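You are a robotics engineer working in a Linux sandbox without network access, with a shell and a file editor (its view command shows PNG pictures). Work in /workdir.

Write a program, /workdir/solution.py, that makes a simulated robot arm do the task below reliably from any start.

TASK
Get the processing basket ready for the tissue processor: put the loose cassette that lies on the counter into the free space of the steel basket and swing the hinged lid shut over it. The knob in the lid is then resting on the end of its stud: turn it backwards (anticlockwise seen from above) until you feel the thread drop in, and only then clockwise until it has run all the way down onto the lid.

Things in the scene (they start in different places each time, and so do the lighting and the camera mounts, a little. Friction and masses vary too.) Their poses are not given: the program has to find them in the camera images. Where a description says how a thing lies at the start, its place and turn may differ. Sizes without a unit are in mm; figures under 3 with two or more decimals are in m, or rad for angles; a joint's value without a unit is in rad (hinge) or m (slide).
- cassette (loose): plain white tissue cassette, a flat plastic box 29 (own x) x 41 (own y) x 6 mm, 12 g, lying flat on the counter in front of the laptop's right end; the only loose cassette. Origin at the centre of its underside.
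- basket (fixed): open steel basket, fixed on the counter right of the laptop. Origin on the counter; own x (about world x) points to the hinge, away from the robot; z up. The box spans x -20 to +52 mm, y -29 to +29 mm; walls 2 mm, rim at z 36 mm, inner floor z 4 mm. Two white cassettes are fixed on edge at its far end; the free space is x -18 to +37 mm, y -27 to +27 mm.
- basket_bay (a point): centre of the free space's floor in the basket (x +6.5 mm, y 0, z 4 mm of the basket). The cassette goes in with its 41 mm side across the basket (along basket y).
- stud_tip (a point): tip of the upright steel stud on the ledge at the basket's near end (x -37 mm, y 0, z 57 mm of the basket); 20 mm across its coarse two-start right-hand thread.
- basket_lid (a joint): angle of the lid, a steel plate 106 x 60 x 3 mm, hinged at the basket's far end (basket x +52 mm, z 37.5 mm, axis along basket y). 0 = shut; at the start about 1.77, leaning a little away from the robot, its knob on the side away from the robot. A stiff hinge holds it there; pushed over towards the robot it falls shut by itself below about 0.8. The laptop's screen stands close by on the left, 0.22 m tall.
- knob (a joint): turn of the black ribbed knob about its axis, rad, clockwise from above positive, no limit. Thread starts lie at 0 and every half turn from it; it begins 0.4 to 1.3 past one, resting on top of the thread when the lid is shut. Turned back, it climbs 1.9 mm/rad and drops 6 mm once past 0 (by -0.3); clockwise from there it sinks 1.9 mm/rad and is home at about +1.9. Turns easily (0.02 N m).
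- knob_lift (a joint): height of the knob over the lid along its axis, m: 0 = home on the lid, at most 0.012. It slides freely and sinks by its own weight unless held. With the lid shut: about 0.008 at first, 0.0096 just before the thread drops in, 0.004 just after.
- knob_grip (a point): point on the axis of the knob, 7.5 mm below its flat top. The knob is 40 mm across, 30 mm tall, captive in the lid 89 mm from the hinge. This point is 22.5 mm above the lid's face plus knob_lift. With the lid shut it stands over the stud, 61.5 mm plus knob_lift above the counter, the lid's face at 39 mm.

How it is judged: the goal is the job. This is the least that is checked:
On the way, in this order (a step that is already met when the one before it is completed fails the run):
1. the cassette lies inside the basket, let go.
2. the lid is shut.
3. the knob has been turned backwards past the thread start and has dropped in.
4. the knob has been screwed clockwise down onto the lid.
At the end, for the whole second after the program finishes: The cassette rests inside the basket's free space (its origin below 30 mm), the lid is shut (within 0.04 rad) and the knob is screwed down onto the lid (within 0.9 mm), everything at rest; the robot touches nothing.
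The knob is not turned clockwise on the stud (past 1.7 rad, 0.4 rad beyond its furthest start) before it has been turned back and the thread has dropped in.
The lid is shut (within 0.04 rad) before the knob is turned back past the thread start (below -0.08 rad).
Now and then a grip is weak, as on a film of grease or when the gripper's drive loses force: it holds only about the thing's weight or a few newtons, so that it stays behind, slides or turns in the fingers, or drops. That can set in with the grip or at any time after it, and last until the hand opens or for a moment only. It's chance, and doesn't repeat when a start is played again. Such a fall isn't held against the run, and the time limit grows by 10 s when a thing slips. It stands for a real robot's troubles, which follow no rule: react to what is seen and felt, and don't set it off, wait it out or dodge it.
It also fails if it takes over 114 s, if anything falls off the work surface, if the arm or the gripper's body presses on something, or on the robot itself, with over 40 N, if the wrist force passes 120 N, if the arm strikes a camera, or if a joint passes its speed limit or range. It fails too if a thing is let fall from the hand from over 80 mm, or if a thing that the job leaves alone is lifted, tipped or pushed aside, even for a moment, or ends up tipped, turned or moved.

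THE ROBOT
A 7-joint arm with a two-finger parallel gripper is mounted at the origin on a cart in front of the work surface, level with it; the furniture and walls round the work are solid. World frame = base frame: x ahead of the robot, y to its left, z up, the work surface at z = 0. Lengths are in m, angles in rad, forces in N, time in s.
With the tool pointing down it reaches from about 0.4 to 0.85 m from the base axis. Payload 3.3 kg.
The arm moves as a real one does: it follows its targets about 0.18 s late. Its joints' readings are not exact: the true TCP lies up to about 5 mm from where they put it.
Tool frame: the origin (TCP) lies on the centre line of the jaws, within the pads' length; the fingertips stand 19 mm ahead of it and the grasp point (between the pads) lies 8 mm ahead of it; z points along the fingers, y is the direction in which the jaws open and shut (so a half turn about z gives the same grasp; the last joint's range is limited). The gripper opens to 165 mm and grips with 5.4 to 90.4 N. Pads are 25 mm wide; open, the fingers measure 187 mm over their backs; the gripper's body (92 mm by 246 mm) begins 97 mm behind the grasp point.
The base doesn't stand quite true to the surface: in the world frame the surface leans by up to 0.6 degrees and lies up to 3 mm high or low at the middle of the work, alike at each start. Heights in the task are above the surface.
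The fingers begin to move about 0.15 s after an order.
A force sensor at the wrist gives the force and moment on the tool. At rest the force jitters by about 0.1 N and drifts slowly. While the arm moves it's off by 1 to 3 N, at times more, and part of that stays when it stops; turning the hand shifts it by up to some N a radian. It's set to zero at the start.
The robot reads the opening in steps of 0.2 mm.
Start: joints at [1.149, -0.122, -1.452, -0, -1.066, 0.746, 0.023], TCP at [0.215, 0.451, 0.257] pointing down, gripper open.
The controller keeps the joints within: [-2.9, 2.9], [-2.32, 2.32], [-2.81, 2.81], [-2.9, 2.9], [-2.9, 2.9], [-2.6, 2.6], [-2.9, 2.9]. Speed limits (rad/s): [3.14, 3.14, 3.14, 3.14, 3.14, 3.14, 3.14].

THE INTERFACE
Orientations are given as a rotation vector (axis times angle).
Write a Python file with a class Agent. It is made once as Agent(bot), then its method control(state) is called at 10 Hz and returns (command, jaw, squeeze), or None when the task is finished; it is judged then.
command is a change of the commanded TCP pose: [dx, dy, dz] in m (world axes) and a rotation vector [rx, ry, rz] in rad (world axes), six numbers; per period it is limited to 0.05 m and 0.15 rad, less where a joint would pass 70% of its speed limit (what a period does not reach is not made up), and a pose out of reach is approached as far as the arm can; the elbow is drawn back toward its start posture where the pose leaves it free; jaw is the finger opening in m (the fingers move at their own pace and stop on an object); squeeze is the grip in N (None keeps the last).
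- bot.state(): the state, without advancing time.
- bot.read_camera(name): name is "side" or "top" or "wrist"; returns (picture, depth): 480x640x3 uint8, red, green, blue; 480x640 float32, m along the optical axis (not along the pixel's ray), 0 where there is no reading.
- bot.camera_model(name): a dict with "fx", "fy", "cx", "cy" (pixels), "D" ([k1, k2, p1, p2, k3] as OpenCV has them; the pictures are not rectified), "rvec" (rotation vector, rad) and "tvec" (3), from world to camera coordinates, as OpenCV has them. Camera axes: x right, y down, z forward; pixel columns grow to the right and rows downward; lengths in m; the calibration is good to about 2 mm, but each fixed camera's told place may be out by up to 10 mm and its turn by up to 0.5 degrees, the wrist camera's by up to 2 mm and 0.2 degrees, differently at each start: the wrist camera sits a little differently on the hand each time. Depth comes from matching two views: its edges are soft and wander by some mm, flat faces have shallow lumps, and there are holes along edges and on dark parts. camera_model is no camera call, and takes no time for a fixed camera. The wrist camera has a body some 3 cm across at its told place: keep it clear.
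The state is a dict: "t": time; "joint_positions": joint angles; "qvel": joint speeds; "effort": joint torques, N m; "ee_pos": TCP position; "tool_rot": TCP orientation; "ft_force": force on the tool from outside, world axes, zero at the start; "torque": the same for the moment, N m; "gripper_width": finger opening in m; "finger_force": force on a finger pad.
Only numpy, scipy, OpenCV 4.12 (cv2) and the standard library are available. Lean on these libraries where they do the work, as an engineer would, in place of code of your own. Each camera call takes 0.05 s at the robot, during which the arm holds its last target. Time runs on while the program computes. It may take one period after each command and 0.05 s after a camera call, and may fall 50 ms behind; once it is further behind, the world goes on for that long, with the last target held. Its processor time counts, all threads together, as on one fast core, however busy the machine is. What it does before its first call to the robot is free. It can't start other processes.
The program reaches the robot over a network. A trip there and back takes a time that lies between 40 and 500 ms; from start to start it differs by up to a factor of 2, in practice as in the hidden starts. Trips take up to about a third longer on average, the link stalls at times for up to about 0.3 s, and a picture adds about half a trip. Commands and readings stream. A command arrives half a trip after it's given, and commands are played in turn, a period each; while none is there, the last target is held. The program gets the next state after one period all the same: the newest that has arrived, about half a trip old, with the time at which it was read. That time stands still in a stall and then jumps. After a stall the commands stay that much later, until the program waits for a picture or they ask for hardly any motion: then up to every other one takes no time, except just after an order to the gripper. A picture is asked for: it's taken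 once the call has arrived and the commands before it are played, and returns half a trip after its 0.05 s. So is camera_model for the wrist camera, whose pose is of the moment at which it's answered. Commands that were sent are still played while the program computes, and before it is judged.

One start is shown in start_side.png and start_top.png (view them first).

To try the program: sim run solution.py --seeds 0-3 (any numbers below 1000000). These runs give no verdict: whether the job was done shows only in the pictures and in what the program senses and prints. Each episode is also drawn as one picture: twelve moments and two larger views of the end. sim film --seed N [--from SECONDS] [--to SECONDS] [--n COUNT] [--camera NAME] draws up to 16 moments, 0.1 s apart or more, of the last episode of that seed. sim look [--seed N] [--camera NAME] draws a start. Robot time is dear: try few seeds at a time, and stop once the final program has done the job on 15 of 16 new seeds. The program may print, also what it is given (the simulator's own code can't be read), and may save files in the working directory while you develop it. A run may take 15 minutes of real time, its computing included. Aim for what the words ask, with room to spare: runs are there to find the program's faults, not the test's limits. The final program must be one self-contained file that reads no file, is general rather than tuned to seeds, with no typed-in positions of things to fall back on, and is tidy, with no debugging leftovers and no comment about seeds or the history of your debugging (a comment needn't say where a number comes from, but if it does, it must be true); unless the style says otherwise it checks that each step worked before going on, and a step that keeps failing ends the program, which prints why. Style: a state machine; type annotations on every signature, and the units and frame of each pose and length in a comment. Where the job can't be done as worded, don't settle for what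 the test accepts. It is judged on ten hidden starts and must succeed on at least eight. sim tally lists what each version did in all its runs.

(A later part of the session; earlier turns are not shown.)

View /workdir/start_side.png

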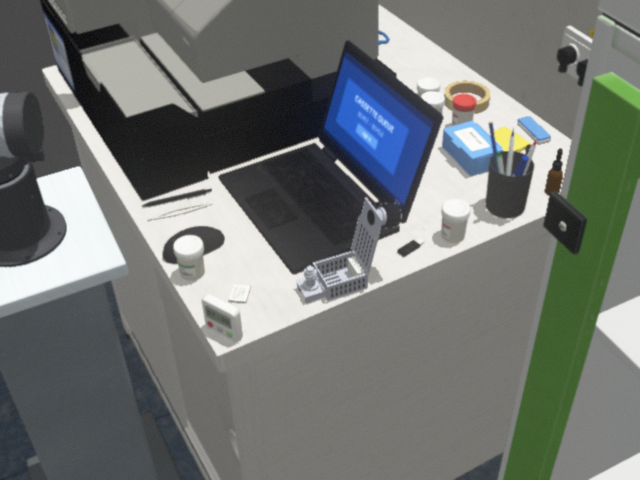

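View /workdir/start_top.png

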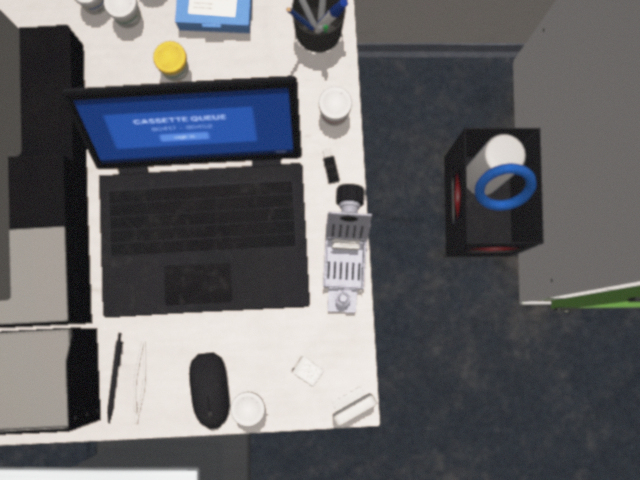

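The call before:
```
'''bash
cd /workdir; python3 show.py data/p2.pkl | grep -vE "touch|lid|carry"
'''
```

```text
40.61 knob   cmd 460.0 -373.9 80.6 -0.57 | 460.0 -374.0 80.7 -0.57 | F 1.0 3.5 0.1 T 0.11 -0.02 0.040 | w 56.1 ff 0.0
40.70 knob   cmd 460.0 -373.9 80.6 -0.57 | 460.0 -374.0 80.7 -0.57 | F 0.9 3.6 0.0 T 0.10 -0.01 0.036 | w 56.1 ff 0.0
40.82 knob   cmd 460.0 -373.9 80.6 -0.57 | 460.0 -373.9 80.7 -0.57 | F 0.9 3.5 0.1 T 0.11 -0.01 0.044 | w 56.1 ff 0.0
40.92 knob   cmd 460.0 -373.9 80.6 -0.57 | 460.0 -373.9 80.6 -0.57 | F 0.9 3.6 -0.0 T 0.11 -0.01 0.044 | w 56.1 ff 0.0
41.02 knob   cmd 460.0 -373.9 80.6 -0.57 | 460.0 -373.9 80.6 -0.57 | F 0.9 3.6 0.0 T 0.11 -0.00 0.039 | w 56.1 ff 0.0
41.12 knob   cmd 460.0 -373.9 80.6 -0.57 | 460.0 -373.9 80.6 -0.57 | F 0.9 3.7 -0.0 T 0.10 -0.01 0.041 | w 50.2 ff 0.0
41.23 knob   cmd 460.0 -373.9 80.6 -0.57 | 459.4 -374.7 80.7 -0.57 | F -1.4 0.8 5.0 T 0.03 -0.04 0.040 | w 37.9 ff 9.0
41.33 knob   cmd 460.0 -373.9 80.6 -0.57 | 459.5 -374.6 80.7 -0.57 | F 0.3 2.7 4.3 T -0.15 0.20 0.041 | w 37.9 ff 8.0
41.42 knob   cmd 460.0 -373.9 80.6 -0.57 | 459.5 -374.6 80.7 -0.57 | F 0.1 2.7 4.1 T -0.16 0.21 0.033 | w 37.9 ff 8.0
41.52 knob   cmd 460.0 -373.9 80.6 -0.57 | 459.5 -374.6 80.7 -0.57 | F 0.1 2.6 4.0 T -0.17 0.22 0.033 | w 37.9 ff 8.0
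41.62 knob   cmd 460.0 -373.9 80.6 -0.57 | 459.5 -374.6 80.7 -0.57 | F 0.2 2.7 3.9 T -0.18 0.24 0.043 | w 37.9 ff 8.0
41.72 knob   cmd 460.0 -373.9 80.6 -0.57 | 459.5 -374.6 80.7 -0.57 | F -0.2 2.2 3.9 T -0.31 0.32 0.043 | w 37.9 ff 8.0
41.82 knob   cmd 460.0 -373.9 80.6 -0.57 | 459.5 -374.6 80.7 -0.57 | F -0.1 2.2 3.9 T -0.31 0.32 0.033 | w 37.9 ff 8.0
41.92 knob   cmd 460.0 -373.9 80.6 -0.57 | 459.5 -374.6 80.7 -0.57 | F -0.3 2.2 4.0 T -0.31 0.33 0.035 | w 37.9 ff 8.0
42.02 knob   cmd 460.0 -373.9 80.6 -0.57 | 459.5 -374.6 80.7 -0.57 | F -0.3 2.1 4.0 T -0.30 0.33 0.040 | w 37.9 ff 8.0
42.12 ky     cmd 460.5 -373.1 80.6 -0.57 | 459.5 -374.6 80.7 -0.57 | F -0.3 2.1 4.0 T -0.30 0.33 0.036 | w 37.9 ff 8.0
42.22 ky     cmd 460.5 -373.1 80.6 -0.57 | 459.5 -374.6 80.7 -0.57 | F -0.6 1.8 4.0 T -0.41 0.42 0.039 | w 37.9 ff 8.0
42.32 ky     cmd 460.5 -373.1 80.6 -0.57 | 459.5 -374.6 80.7 -0.57 | F -0.9 1.3 4.1 T -0.53 0.50 0.035 | w 37.9 ff 8.0
42.38 ky     cmd 460.5 -373.1 80.6 -0.57 | 459.5 -374.6 80.7 -0.57 | F -1.1 1.1 4.3 T -0.61 0.56 0.039 | w 37.9 ff 8.0
42.52 ky     cmd 460.5 -373.1 80.6 -0.57 | 459.5 -374.6 80.7 -0.57 | F -1.4 0.4 4.6 T -0.75 0.66 0.037 | w 37.9 ff 8.0
42.62 ky     cmd 460.5 -373.1 80.6 -0.57 | 459.6 -374.5 80.7 -0.57 | F -1.7 -0.0 5.0 T -0.87 0.74 0.034 | w 37.9 ff 8.0
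42.68 ky     cmd 460.5 -373.1 80.6 -0.57 | 459.6 -374.5 80.7 -0.57 | F -2.0 -0.3 5.2 T -0.91 0.78 0.033 | w 37.9 ff 8.0
42.83 ky     cmd 460.5 -373.1 80.6 -0.57 | 459.6 -374.5 80.7 -0.57 | F -2.1 -0.6 5.0 T -1.01 0.85 0.031 | w 37.9 ff 8.0
42.89 ky     cmd 460.5 -373.1 80.6 -0.57 | 459.6 -374.5 80.7 -0.57 | F -2.1 -0.5 5.1 T -1.01 0.85 0.031 | w 37.9 ff 8.0
43.01 ky     cmd 460.5 -373.1 80.6 -0.57 | 459.6 -374.5 80.7 -0.57 | F -2.2 -0.6 5.1 T -1.01 0.85 0.033 | w 37.9 ff 8.0
43.12 ky     cmd 460.5 -373.1 80.6 -0.57 | 459.6 -374.5 80.7 -0.57 | F -2.2 -0.6 5.2 T -1.00 0.85 0.034 | w 37.9 ff 8.0
43.22 ky-    cmd 459.4 -374.7 80.6 -0.57 | 459.6 -374.5 80.7 -0.57 | F -2.3 -0.6 5.2 T -1.00 0.85 0.033 | w 37.9 ff 8.0
43.31 ky-    cmd 459.4 -374.7 80.6 -0.57 | 459.6 -374.5 80.7 -0.57 | F -2.2 -0.5 5.2 T -1.01 0.85 0.036 | w 37.9 ff 8.0
43.42 ky-    cmd 459.4 -374.7 80.6 -0.57 | 459.6 -374.5 80.7 -0.57 | F -2.2 -0.5 5.2 T -1.01 0.85 0.039 | w 37.9 ff 8.0
43.52 ky-    cmd 459.4 -374.7 80.6 -0.57 | 459.6 -374.5 80.7 -0.57 | F -2.2 -0.5 5.3 T -1.00 0.85 0.032 | w 37.9 ff 8.0
43.60 ky-    cmd 459.4 -374.7 80.6 -0.57 | 459.6 -374.5 80.7 -0.57 | F -2.1 -0.6 5.2 T -1.01 0.85 0.029 | w 37.9 ff 8.0
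43.67 ky-    cmd 459.4 -374.7 80.6 -0.57 | 459.6 -374.6 80.7 -0.57 | F -1.9 -0.0 5.4 T -0.88 0.75 0.020 | w 37.9 ff 8.0
43.80 ky-    cmd 459.4 -374.7 80.6 -0.57 | 459.5 -374.5 80.7 -0.57 | F -1.6 0.1 5.4 T -0.84 0.73 0.013 | w 37.9 ff 8.0
43.90 ky-    cmd 459.4 -374.7 80.6 -0.57 | 459.5 -374.5 80.7 -0.57 | F -1.7 0.1 5.4 T -0.83 0.73 0.012 | w 37.9 ff 8.0
44.02 ky-    cmd 459.4 -374.7 80.6 -0.57 | 459.5 -374.6 80.7 -0.57 | F -1.8 0.1 5.5 T -0.83 0.73 0.001 | w 37.9 ff 8.0
44.12 ky-    cmd 459.4 -374.7 80.6 -0.57 | 459.5 -374.6 80.7 -0.57 | F -1.7 0.1 5.4 T -0.84 0.73 0.013 | w 37.9 ff 8.0
44.19 ky-    cmd 459.4 -374.7 80.6 -0.57 | 459.5 -374.5 80.7 -0.57 | F -1.7 0.2 5.6 T -0.84 0.73 0.005 | w 37.9 ff 8.0
44.30 kz     cmd 459.4 -374.7 79.6 -0.57 | 459.5 -374.5 80.7 -0.57 | F -1.7 0.2 5.5 T -0.84 0.73 0.012 | w 37.9 ff 8.0
44.42 kz     cmd 459.4 -374.7 79.6 -0.57 | 459.6 -374.6 80.7 -0.57 | F -1.7 0.1 5.4 T -0.84 0.73 0.006 | w 37.9 ff 8.0
44.52 kz     cmd 459.4 -374.7 79.6 -0.57 | 459.5 -374.5 80.7 -0.57 | F -1.7 0.1 5.4 T -0.84 0.73 -0.001 | w 37.9 ff 8.0
44.62 kz     cmd 459.4 -374.7 79.6 -0.57 | 459.5 -374.5 80.7 -0.57 | F -1.7 0.2 5.5 T -0.83 0.74 0.010 | w 37.9 ff 8.0
44.73 kz     cmd 459.4 -374.7 79.6 -0.57 | 459.5 -374.6 80.7 -0.57 | F -1.6 0.3 5.6 T -0.84 0.73 0.009 | w 37.9 ff 8.0
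44.81 kz     cmd 459.4 -374.7 79.6 -0.57 | 459.5 -374.5 80.7 -0.57 | F -1.6 0.3 6.2 T -0.83 0.74 0.005 | w 37.9 ff 8.0
44.92 kz     cmd 459.4 -374.7 79.6 -0.57 | 459.5 -374.5 80.7 -0.57 | F -1.7 0.2 6.5 T -0.83 0.74 0.011 | w 37.9 ff 8.0
45.01 kz     cmd 459.4 -374.7 79.6 -0.57 | 459.6 -374.5 80.7 -0.57 | F -1.7 0.2 6.4 T -0.83 0.74 0.009 | w 37.9 ff 8.0
45.11 kz     cmd 459.4 -374.7 79.6 -0.57 | 459.5 -374.6 80.7 -0.57 | F -1.7 0.1 6.5 T -0.84 0.74 0.013 | w 37.9 ff 8.0
45.23 kz     cmd 459.4 -374.7 79.6 -0.57 | 459.5 -374.6 80.7 -0.57 | F -1.7 0.3 6.5 T -0.83 0.74 0.003 | w 37.9 ff 8.0
45.32 kz     cmd 459.4 -374.7 79.6 -0.57 | 459.5 -374.5 80.6 -0.57 | F -1.7 0.1 6.5 T -0.84 0.73 0.008 | w 37.9 ff 8.0
45.40 kz     cmd 459.4 -374.7 79.6 -0.57 | 459.5 -374.5 80.7 -0.57 | F -1.6 0.1 6.4 T -0.83 0.73 0.008 | w 37.9 ff 8.0
45.52 kz     cmd 459.4 -374.7 79.6 -0.57 | 459.5 -374.5 80.7 -0.57 | F -1.7 0.1 6.5 T -0.84 0.73 0.004 | w 37.9 ff 8.0
45.62 back   cmd 459.4 -374.7 79.6 -0.52 | 459.5 -374.6 80.7 -0.57 | F -1.6 0.2 6.4 T -0.84 0.74 0.013 | w 37.9 ff 8.0
45.73 back   cmd 459.4 -374.7 79.6 -0.47 | 459.5 -374.5 80.7 -0.57 | F -1.6 0.2 6.5 T -0.83 0.73 -0.003 | w 37.9 ff 8.0
45.80 back   cmd 459.4 -374.7 79.6 -0.42 | 459.5 -374.6 80.7 -0.57 | F -1.7 0.1 6.4 T -0.83 0.74 0.003 | w 37.9 ff 8.0
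45.88 back   cmd 459.4 -374.7 79.6 -0.37 | 459.5 -374.5 80.7 -0.57 | F -1.6 0.2 6.5 T -0.83 0.72 0.007 | w 37.9 ff 8.0
46.02 back   cmd 459.4 -374.7 79.6 -0.32 | 459.5 -374.6 80.7 -0.56 | F -2.4 -0.2 7.1 T -0.85 0.75 -0.006 | w 37.9 ff 8.0
46.12 back   cmd 459.4 -374.7 79.6 -0.27 | 459.5 -374.6 80.7 -0.52 | F -2.2 -0.5 8.2 T -0.94 0.83 0.003 | w 37.9 ff 8.0
46.19 back   cmd 459.4 -374.7 79.6 -0.22 | 459.5 -374.6 80.7 -0.49 | F -3.1 -0.8 8.8 T -0.96 0.84 -0.007 | w 37.9 ff 8.0
46.30 back   cmd 459.4 -374.7 79.6 -0.17 | 459.5 -374.6 80.8 -0.44 | F -2.8 -0.8 10.7 T -1.00 0.86 -0.019 | w 37.9 ff 8.0
46.42 back   cmd 459.4 -374.7 79.6 -0.12 | 459.5 -374.7 80.9 -0.38 | F -2.8 -0.8 12.5 T -1.05 0.89 -0.034 | w 37.9 ff 8.0
46.52 back   cmd 459.4 -374.7 79.6 -0.07 | 459.4 -374.7 80.9 -0.34 | F -2.6 0.1 14.3 T -0.97 0.85 -0.037 | w 37.9 ff 8.0
46.62 back   cmd 459.4 -374.7 79.6 -0.02 | 459.4 -374.7 81.0 -0.28 | F -3.3 -0.6 16.2 T -1.08 0.93 -0.049 | w 37.9 ff 8.0
46.71 back   cmd 459.4 -374.7 79.6 0.03 | 459.5 -374.8 80.9 -0.24 | F -3.8 -0.3 14.5 T -1.08 0.92 -0.048 | w 37.9 ff 8.0
46.79 back   cmd 459.4 -374.7 79.6 0.08 | 459.5 -374.8 81.0 -0.20 | F -3.2 -0.8 16.3 T -1.06 0.91 -0.043 | w 37.9 ff 8.0
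46.92 back   cmd 459.4 -374.7 79.6 0.13 | 459.5 -374.9 81.1 -0.13 | F -3.4 -0.8 15.6 T -1.04 0.86 -0.040 | w 37.9 ff 8.0
47.02 back   cmd 459.4 -374.7 79.6 0.18 | 459.5 -374.9 81.0 -0.08 | F -3.3 -2.0 14.0 T -1.12 0.94 -0.050 | w 37.9 ff 8.0
47.11 back   cmd 459.4 -374.7 79.6 0.23 | 459.5 -375.0 81.1 -0.04 | F -4.6 -1.6 16.6 T -1.14 0.97 -0.059 | w 37.9 ff 8.0
47.23 back   cmd 459.4 -374.7 79.6 0.28 | 459.6 -375.0 81.0 0.02 | F -3.9 -2.3 15.1 T -1.12 0.95 -0.050 | w 37.9 ff 8.0
47.27 back   cmd 459.4 -374.7 79.6 0.33 | 459.6 -375.1 81.0 0.04 | F -4.6 -2.4 15.5 T -1.16 0.97 -0.055 | w 37.9 ff 8.1
47.38 back   cmd 459.4 -374.7 79.6 0.38 | 459.6 -375.1 80.9 0.09 | F -3.9 -2.2 13.7 T -1.12 0.95 -0.047 | w 37.9 ff 8.0
47.52 back   cmd 459.4 -374.7 79.6 0.43 | 459.7 -375.1 81.0 0.16 | F -4.9 -2.1 14.7 T -1.14 0.93 -0.034 | w 37.9 ff 8.0
47.62 back   cmd 459.4 -374.7 79.6 0.48 | 459.7 -375.2 81.0 0.21 | F -4.5 -3.0 15.8 T -1.19 0.98 -0.045 | w 37.9 ff 8.0
47.70 back   cmd 459.4 -374.7 79.6 0.53 | 459.7 -375.2 81.0 0.24 | F -4.2 -2.8 14.8 T -1.20 1.00 -0.057 | w 37.9 ff 8.0
47.81 back   cmd 459.4 -374.7 79.6 0.58 | 459.7 -375.2 81.0 0.29 | F -3.5 -2.4 13.8 T -1.13 0.92 -0.051 | w 37.9 ff 8.0
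47.92 back   cmd 459.4 -374.7 79.6 0.63 | 459.8 -375.3 81.0 0.35 | F -4.3 -1.5 15.2 T -1.17 0.92 -0.055 | w 37.9 ff 8.1
47.98 back   cmd 459.4 -374.7 79.6 0.68 | 459.8 -375.2 80.9 0.37 | F -3.9 -3.0 13.3 T -1.05 0.87 -0.050 | w 37.9 ff 8.0
48.12 back   cmd 459.4 -374.7 79.6 0.73 | 459.9 -375.3 80.9 0.45 | F -4.2 -2.5 14.5 T -0.99 0.84 -0.065 | w 37.9 ff 8.0
48.23 back   cmd 459.4 -374.7 79.6 0.78 | 459.9 -375.3 81.0 0.50 | F -4.0 -2.4 15.9 T -0.99 0.83 -0.048 | w 37.9 ff 8.0
48.32 back   cmd 459.4 -374.7 79.6 0.83 | 459.9 -375.3 81.0 0.54 | F -3.6 -3.3 14.2 T -0.89 0.74 -0.004 | w 37.9 ff 8.0
48.42 back   cmd 459.4 -374.7 79.6 0.88 | 460.0 -375.4 80.8 0.60 | F -2.7 -2.5 9.8 T -0.98 0.81 0.050 | w 37.9 ff 8.0
48.52 back   cmd 459.4 -374.7 79.6 0.93 | 460.0 -375.4 80.6 0.65 | F -3.0 -3.8 2.4 T -1.07 0.86 0.042 | w 37.9 ff 8.0
48.62 back   cmd 459.4 -374.7 79.6 0.98 | 460.0 -375.4 79.8 0.70 | F -3.7 -3.6 -1.4 T -1.27 0.64 0.011 | w 37.9 ff 8.0
48.71 back   cmd 459.4 -374.7 79.6 1.03 | 460.0 -375.4 79.3 0.74 | F -3.5 -5.0 -2.0 T -1.31 0.53 0.004 | w 37.9 ff 8.0
48.82 back   cmd 459.4 -374.7 79.6 1.08 | 460.1 -375.4 79.2 0.79 | F -2.3 -4.7 -0.8 T -1.32 0.53 -0.015 | w 37.9 ff 8.0
48.90 back   cmd 459.4 -374.7 79.6 1.13 | 460.1 -375.4 79.2 0.83 | F -2.4 -4.7 -0.5 T -1.34 0.53 -0.004 | w 37.9 ff 8.0
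49.02 back   cmd 459.4 -374.7 79.6 1.13 | 460.1 -375.5 79.2 0.90 | F -2.2 -5.3 -0.5 T -1.35 0.52 -0.004 | w 37.9 ff 8.0
49.11 back   cmd 459.4 -374.7 79.6 1.13 | 460.1 -375.4 79.2 0.94 | F -1.6 -4.7 -1.4 T -1.36 0.51 -0.009 | w 37.9 ff 8.0
49.23 back   cmd 459.4 -374.7 79.6 1.13 | 460.1 -375.4 79.2 1.00 | F -2.0 -5.3 -1.2 T -1.36 0.51 -0.007 | w 37.9 ff 8.0
49.29 back   cmd 459.4 -374.7 79.6 1.13 | 460.1 -375.4 79.2 1.03 | F -2.3 -5.8 -1.4 T -1.37 0.49 -0.003 | w 37.9 ff 8.0
49.38 back   cmd 459.4 -374.7 79.6 1.13 | 460.1 -375.5 79.2 1.08 | F -1.9 -5.2 -0.8 T -1.38 0.49 -0.005 | w 37.9 ff 8.0
49.51 back   cmd 459.4 -374.7 79.6 1.13 | 460.2 -375.5 79.2 1.11 | F -1.3 -5.7 -1.1 T -1.39 0.49 -0.010 | w 37.9 ff 8.0
49.61 back   cmd 459.4 -374.7 79.6 1.13 | 460.2 -375.5 79.2 1.12 | F -1.5 -5.9 -1.1 T -1.38 0.48 -0.005 | w 37.9 ff 8.0
49.72 back   cmd 459.4 -374.7 79.6 1.13 | 460.2 -375.5 79.2 1.13 | F -1.5 -5.7 -1.2 T -1.38 0.48 -0.003 | w 37.9 ff 8.0
49.83 down   cmd 459.4 -374.7 79.3 1.13 | 460.2 -375.5 79.2 1.13 | F -1.7 -5.7 -1.1 T -1.39 0.48 -0.009 | w 37.9 ff 8.0
49.90 down   cmd 459.4 -374.7 79.0 1.13 | 460.1 -375.5 79.2 1.13 | F -1.7 -5.7 -1.0 T -1.39 0.48 -0.010 | w 37.9 ff 8.0
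50.01 down   cmd 459.4 -374.7 78.7 1.13 | 460.2 -375.5 79.2 1.13 | F -1.7 -5.7 -1.0 T -1.38 0.48 -0.013 | w 37.9 ff 8.0
50.12 down   cmd 459.4 -374.7 78.4 1.13 | 460.1 -375.5 79.2 1.13 | F -1.7 -5.7 -1.1 T -1.38 0.48 -0.009 | w 37.9 ff 8.0
50.21 down   cmd 459.4 -374.7 78.1 1.13 | 460.2 -375.5 79.2 1.13 | F -1.6 -5.7 -1.0 T -1.38 0.48 -0.011 | w 37.9 ff 8.0
50.33 down   cmd 459.4 -374.7 77.8 1.13 | 460.1 -375.5 79.1 1.13 | F -1.8 -5.6 -0.9 T -1.38 0.48 -0.006 | w 37.9 ff 8.0
50.42 down   cmd 459.4 -374.7 77.5 1.13 | 460.1 -375.5 78.9 1.13 | F -1.6 -5.8 -1.3 T -1.41 0.44 -0.005 | w 37.9 ff 8.0
50.52 down   cmd 459.4 -374.7 77.2 1.13 | 460.1 -375.5 78.6 1.13 | F -1.3 -5.9 -1.0 T -1.44 0.42 -0.011 | w 37.9 ff 8.0
50.60 down   cmd 459.4 -374.7 76.9 1.13 | 460.2 -375.5 78.4 1.13 | F -1.4 -5.8 -0.9 T -1.44 0.42 -0.016 | w 37.9 ff 8.0
50.73 down   cmd 459.4 -374.7 76.6 1.13 | 460.1 -375.5 78.0 1.13 | F -1.5 -6.0 -1.0 T -1.44 0.42 -0.009 | w 37.9 ff 8.0
50.82 down   cmd 459.4 -374.7 76.3 1.13 | 460.2 -375.5 77.7 1.13 | F -1.4 -5.9 -1.1 T -1.44 0.42 -0.006 | w 37.9 ff 8.0
50.92 down   cmd 459.4 -374.7 76.0 1.13 | 460.2 -375.5 77.4 1.13 | F -1.3 -5.9 -1.1 T -1.44 0.42 -0.013 | w 37.9 ff 8.0
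51.02 down   cmd 459.4 -374.7 75.7 1.13 | 460.1 -375.5 77.1 1.13 | F -1.2 -5.9 -1.0 T -1.45 0.43 -0.012 | w 37.9 ff 8.0
51.12 down   cmd 459.4 -374.7 75.4 1.13 | 460.2 -375.5 76.9 1.13 | F -1.2 -5.8 -1.0 T -1.45 0.42 -0.018 | w 37.9 ff 8.0
51.21 down   cmd 459.4 -374.7 75.1 1.13 | 460.1 -375.5 76.6 1.13 | F -1.3 -5.9 -1.2 T -1.45 0.43 -0.012 | w 37.9 ff 8.0
51.27 down   cmd 459.4 -374.7 74.8 1.13 | 460.1 -375.5 76.5 1.13 | F -1.5 -5.7 0.1 T -1.43 0.47 -0.009 | w 37.9 ff 8.0
51.42 down   cmd 459.4 -374.7 74.8 1.13 | 460.2 -375.5 76.4 1.13 | F -1.9 -5.6 1.6 T -1.37 0.57 -0.011 | w 37.9 ff 8.0
51.52 down   cmd 459.4 -374.7 74.8 1.13 | 460.2 -375.5 76.4 1.13 | F -2.2 -5.4 2.9 T -1.32 0.64 -0.013 | w 37.9 ff 8.0
51.62 down   cmd 459.4 -374.7 74.8 1.13 | 460.2 -375.5 76.4 1.13 | F -2.4 -5.3 4.2 T -1.27 0.70 -0.008 | w 37.9 ff 8.0
51.72 down   cmd 459.4 -374.7 74.8 1.13 | 460.2 -375.5 76.4 1.13 | F -2.7 -5.0 5.4 T -1.23 0.77 -0.004 | w 37.9 ff 8.0
51.83 down   cmd 459.4 -374.7 74.8 1.13 | 460.2 -375.5 76.3 1.13 | F -2.9 -5.0 6.5 T -1.17 0.83 -0.001 | w 37.9 ff 8.0
51.91 down   cmd 459.4 -374.7 74.8 1.13 | 460.2 -375.5 76.3 1.13 | F -3.1 -4.9 6.8 T -1.16 0.85 -0.011 | w 37.9 ff 8.0
52.00 down   cmd 459.4 -374.7 74.8 1.13 | 460.2 -375.5 76.4 1.13 | F -3.1 -4.8 7.0 T -1.15 0.85 -0.012 | w 37.9 ff 8.0
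52.12 down   cmd 459.4 -374.7 74.8 1.13 | 460.2 -375.5 76.3 1.13 | F -3.1 -4.8 6.9 T -1.15 0.86 -0.007 | w 37.9 ff 8.0
52.19 fwd    cmd 459.4 -374.7 74.7 1.05 | 460.2 -375.5 76.3 1.13 | F -3.0 -4.9 6.9 T -1.15 0.87 -0.003 | w 37.9 ff 8.0
52.31 fwd    cmd 459.4 -374.7 74.5 0.97 | 460.2 -375.5 76.3 1.13 | F -3.0 -4.9 7.0 T -1.15 0.87 -0.010 | w 37.9 ff 8.0
52.42 fwd    cmd 459.4 -374.7 74.4 0.89 | 460.2 -375.5 76.3 1.13 | F -3.1 -4.9 7.0 T -1.15 0.87 -0.005 | w 37.9 ff 8.0
52.52 fwd    cmd 459.4 -374.7 74.2 0.81 | 460.2 -375.5 76.3 1.13 | F -3.1 -4.8 7.0 T -1.15 0.86 -0.009 | w 37.9 ff 8.0
52.58 fwd    cmd 459.4 -374.7 74.1 0.73 | 460.2 -375.5 76.3 1.13 | F -3.1 -4.8 6.9 T -1.15 0.86 -0.002 | w 37.9 ff 8.0
52.71 fwd    cmd 459.4 -374.7 73.9 0.65 | 460.2 -375.5 76.3 1.10 | F -2.9 -4.6 6.0 T -1.16 0.86 0.013 | w 37.9 ff 8.0
52.80 fwd    cmd 459.4 -374.7 73.8 0.57 | 460.1 -375.5 76.2 1.04 | F -3.7 -4.8 6.5 T -1.16 0.85 0.009 | w 37.9 ff 8.0
52.91 fwd    cmd 459.4 -374.7 73.6 0.49 | 460.1 -375.5 76.0 0.96 | F -3.2 -4.6 5.2 T -1.16 0.84 0.002 | w 37.9 ff 8.0
53.02 fwd    cmd 459.4 -374.7 73.5 0.41 | 460.1 -375.4 75.9 0.87 | F -3.9 -4.0 7.3 T -1.13 0.86 0.022 | w 37.9 ff 8.0
53.12 fwd    cmd 459.4 -374.7 73.3 0.33 | 460.1 -375.4 75.7 0.80 | F -3.9 -3.5 7.0 T -1.14 0.86 0.013 | w 37.9 ff 8.0
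53.22 fwd    cmd 459.4 -374.7 73.2 0.25 | 460.0 -375.4 75.6 0.72 | F -4.0 -4.3 6.4 T -1.12 0.86 0.011 | w 37.9 ff 8.0
53.33 fwd    cmd 459.4 -374.7 73.0 0.17 | 460.0 -375.4 75.4 0.63 | F -4.6 -3.4 6.4 T -1.10 0.85 0.021 | w 37.9 ff 8.0
53.42 fwd    cmd 459.4 -374.7 72.9 0.09 | 460.0 -375.4 75.2 0.55 | F -4.1 -2.5 6.4 T -1.05 0.84 0.020 | w 37.9 ff 8.0
53.52 fwd    cmd 459.4 -374.7 72.7 0.01 | 460.0 -375.3 75.1 0.48 | F -4.1 -3.0 7.2 T -1.04 0.83 0.022 | w 37.9 ff 8.0
53.62 fwd    cmd 459.4 -374.7 72.6 -0.07 | 459.9 -375.3 74.9 0.39 | F -3.3 -1.8 7.5 T -1.01 0.82 0.014 | w 37.9 ff 8.0
53.72 fwd    cmd 459.4 -374.7 72.4 -0.15 | 460.0 -375.3 74.8 0.32 | F -3.5 -1.9 6.4 T -0.96 0.80 0.037 | w 37.9 ff 8.0
53.82 fwd    cmd 459.4 -374.7 72.2 -0.23 | 459.9 -375.2 74.6 0.24 | F -4.1 -1.7 5.0 T -0.92 0.77 0.022 | w 37.9 ff 8.0
53.92 fwd    cmd 459.4 -374.7 72.1 -0.31 | 459.9 -375.2 74.5 0.16 | F -3.1 -1.3 7.1 T -0.87 0.74 0.021 | w 37.9 ff 8.0
54.01 fwd    cmd 459.4 -374.7 71.9 -0.39 | 459.9 -375.2 74.4 0.08 | F -2.5 -1.0 6.9 T -0.83 0.70 0.024 | w 37.9 ff 8.0
54.12 fwd    cmd 459.4 -374.7 71.8 -0.47 | 459.9 -375.1 74.2 -0.00 | F -3.4 -1.3 6.7 T -0.81 0.69 0.030 | w 37.9 ff 8.0
54.22 fwd    cmd 459.4 -374.7 71.6 -0.55 | 459.8 -375.1 74.0 -0.08 | F -2.9 -0.2 6.8 T -0.78 0.68 0.034 | w 37.9 ff 8.0
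54.33 fwd    cmd 459.4 -374.7 71.5 -0.63 | 459.9 -375.0 73.9 -0.17 | F -1.8 -0.4 6.7 T -0.78 0.67 0.041 | w 37.9 ff 8.0
54.42 fwd    cmd 459.4 -374.7 71.3 -0.71 | 459.9 -375.0 73.7 -0.25 | F -2.1 -0.2 7.6 T -0.76 0.65 0.040 | w 37.9 ff 8.0
54.52 fwd    cmd 459.4 -374.7 71.2 -0.79 | 459.9 -374.9 73.6 -0.32 | F -2.9 -0.1 6.6 T -0.73 0.64 0.042 | w 37.9 ff 8.0
54.59 fwd    cmd 459.4 -374.7 71.0 -0.87 | 459.9 -374.9 73.4 -0.38 | F -1.9 -0.2 5.9 T -0.71 0.63 0.039 | w 37.9 ff 8.0
54.72 fwd    cmd 459.4 -374.7 70.9 -0.95 | 459.9 -374.9 73.2 -0.48 | F -2.9 1.5 6.8 T -0.68 0.61 0.055 | w 37.9 ff 8.0
54.83 fwd    cmd 459.4 -374.7 70.7 -1.03 | 459.9 -374.8 73.1 -0.57 | F -2.1 0.5 7.1 T -0.66 0.57 0.043 | w 37.9 ff 8.0
54.92 fwd    cmd 459.4 -374.7 70.6 -1.11 | 460.0 -374.8 72.9 -0.64 | F -2.2 1.2 7.5 T -0.64 0.56 0.052 | w 37.9 ff 8.0
55.01 fwd    cmd 459.4 -374.7 70.4 -1.19 | 460.0 -374.7 72.8 -0.72 | F -0.7 1.8 6.6 T -0.62 0.54 0.058 | w 37.9 ff 8.0
55.12 fwd    cmd 459.4 -374.7 70.3 -1.27 | 460.1 -374.7 72.6 -0.81 | F 0.5 0.9 6.2 T -0.58 0.51 0.051 | w 37.9 ff 8.0
55.23 fwd    cmd 459.4 -374.7 70.1 -1.35 | 460.1 -374.7 72.5 -0.89 | F -0.2 0.4 5.7 T -0.56 0.49 0.053 | w 37.9 ff 8.0
55.33 fwd    cmd 459.4 -374.7 70.0 -1.43 | 460.1 -374.6 72.3 -0.97 | F -0.1 1.4 7.4 T -0.54 0.45 0.061 | w 37.9 ff 8.0
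55.39 fwd    cmd 459.4 -374.7 69.8 -1.51 | 460.2 -374.6 72.2 -1.02 | F -0.6 1.4 7.3 T -0.53 0.44 0.057 | w 37.9 ff 8.0
55.52 fwd    cmd 459.4 -374.7 69.7 -1.59 | 460.2 -374.6 72.0 -1.12 | F -0.1 1.7 6.7 T -0.49 0.41 0.059 | w 37.9 ff 8.0
55.62 fwd    cmd 459.4 -374.7 69.5 -1.67 | 460.3 -374.6 71.9 -1.20 | F 0.2 2.1 7.0 T -0.47 0.37 0.063 | w 37.9 ff 8.0
55.72 fwd    cmd 459.4 -374.7 69.4 -1.75 | 460.3 -374.6 71.7 -1.28 | F 0.0 1.7 7.1 T -0.46 0.35 0.065 | w 37.9 ff 8.0
55.82 fwd    cmd 459.4 -374.7 69.2 -1.83 | 460.4 -374.6 71.6 -1.36 | F 0.5 1.0 7.5 T -0.44 0.33 0.060 | w 37.9 ff 8.0
55.91 fwd    cmd 459.4 -374.7 69.1 -1.91 | 460.4 -374.5 71.5 -1.44 | F 0.8 1.9 7.7 T -0.42 0.32 0.069 | w 37.9 ff 8.0
55.99 fwd    cmd 459.4 -374.7 68.9 -1.99 | 460.5 -374.5 71.5 -1.50 | F 1.6 2.2 7.4 T -0.41 0.30 0.070 | w 37.9 ff 8.0
56.12 fwd    cmd 459.4 -374.7 68.8 -2.07 | 460.5 -374.6 71.5 -1.60 | F 1.9 2.2 8.4 T -0.39 0.28 0.074 | w 37.9 ff 8.0
56.23 fwd    cmd 459.4 -374.7 68.6 -2.15 | 460.6 -374.6 71.5 -1.69 | F 2.6 1.2 7.8 T -0.37 0.26 0.063 | w 37.9 ff 8.0
56.30 fwd    cmd 459.4 -374.7 68.4 -2.23 | 460.7 -374.6 71.4 -1.75 | F 0.9 1.6 7.2 T -0.40 0.21 0.069 | w 37.9 ff 8.0
56.30 fwd    cmd 459.4 -374.7 68.3 -2.31 | 460.7 -374.6 71.4 -1.75 | F 0.9 1.6 7.2 T -0.40 0.21 0.069 | w 37.9 ff 8.0
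56.52 fwd    cmd 459.4 -374.7 68.1 -2.39 | 460.7 -374.6 71.3 -1.93 | F 1.7 0.9 9.5 T -0.38 0.22 0.061 | w 37.9 ff 8.0
56.60 fwd    cmd 459.4 -374.7 68.0 -2.47 | 460.8 -374.6 71.3 -1.99 | F 2.0 0.8 9.5 T -0.39 0.23 0.047 | w 37.9 ff 8.0
56.73 fwd    cmd 459.4 -374.7 68.0 -2.47 | 460.8 -374.6 71.3 -2.05 | F 3.1 0.6 9.9 T -0.39 0.22 0.074 | w 37.9 ff 8.0
56.83 fwd    cmd 459.4 -374.7 68.0 -2.47 | 460.9 -374.7 71.3 -2.12 | F 3.1 0.5 9.8 T -0.44 0.24 0.070 | w 37.9 ff 8.0
56.90 fwd    cmd 459.4 -374.7 68.0 -2.47 | 460.8 -374.7 71.2 -2.17 | F 2.2 0.4 9.8 T -0.46 0.24 0.079 | w 37.9 ff 8.0
57.02 fwd    cmd 459.4 -374.7 68.0 -2.47 | 460.9 -374.8 71.1 -2.27 | F 2.0 -0.2 10.9 T -0.50 0.27 0.107 | w 37.9 ff 8.0
57.10 fwd    cmd 459.4 -374.7 68.0 -2.47 | 460.9 -374.8 70.9 -2.32 | F 1.5 -0.1 10.3 T -0.54 0.28 0.124 | w 37.9 ff 8.0
57.19 fwd    cmd 459.4 -374.7 68.0 -2.47 | 461.0 -374.8 70.9 -2.39 | F 2.1 -0.7 10.7 T -0.58 0.31 0.142 | w 37.9 ff 8.0
57.30 fwd    cmd 459.4 -374.7 68.0 -2.47 | 461.0 -374.8 70.8 -2.44 | F 1.9 -1.1 9.7 T -0.61 0.34 0.160 | w 37.9 ff 8.0
57.42 fwd    cmd 459.4 -374.7 68.0 -2.47 | 461.0 -374.9 70.7 -2.46 | F 2.6 -1.0 9.7 T -0.61 0.34 0.170 | w 37.9 ff 8.0
57.50 fwd    cmd 459.4 -374.7 68.0 -2.47 | 461.0 -374.9 70.7 -2.46 | F 2.6 -0.8 10.3 T -0.60 0.35 0.167 | w 37.9 ff 8.0
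57.62 fwd    cmd 459.4 -374.7 68.0 -2.47 | 461.0 -374.8 70.7 -2.46 | F 2.3 -0.6 10.0 T -0.63 0.34 0.166 | w 37.9 ff 8.0
57.73 fwd    cmd 459.4 -374.7 68.0 -2.47 | 461.0 -374.8 70.7 -2.46 | F 2.3 -0.4 10.1 T -0.61 0.33 0.154 | w 37.9 ff 8.0
57.79 fwd    cmd 459.4 -374.7 68.0 -2.47 | 461.0 -374.8 70.7 -2.46 | F 2.6 -0.5 10.1 T -0.60 0.34 0.159 | w 37.9 ff 8.0
57.92 fwd    cmd 459.4 -374.7 68.0 -2.47 | 461.0 -374.8 70.7 -2.46 | F 2.5 -0.5 10.1 T -0.60 0.34 0.159 | w 37.9 ff 8.0
57.99 fwd    cmd 459.4 -374.7 68.0 -2.47 | 461.8 -373.4 69.7 -2.47 | F 3.9 -0.4 0.0 T -0.07 -0.04 0.044 | w 42.2 ff 0.0
58.11 fwd    cmd 459.4 -374.7 68.0 -2.47 | 462.0 -369.9 67.4 -2.46 | F 6.0 3.3 -0.7 T 0.22 -0.26 0.044 | w 54.7 ff 0.0
58.20 fwd    cmd 459.4 -374.7 68.0 -2.47 | 460.9 -371.3 67.1 -2.46 | F 4.2 2.0 -0.1 T 0.06 -0.14 0.050 | w 55.7 ff 0.0
```

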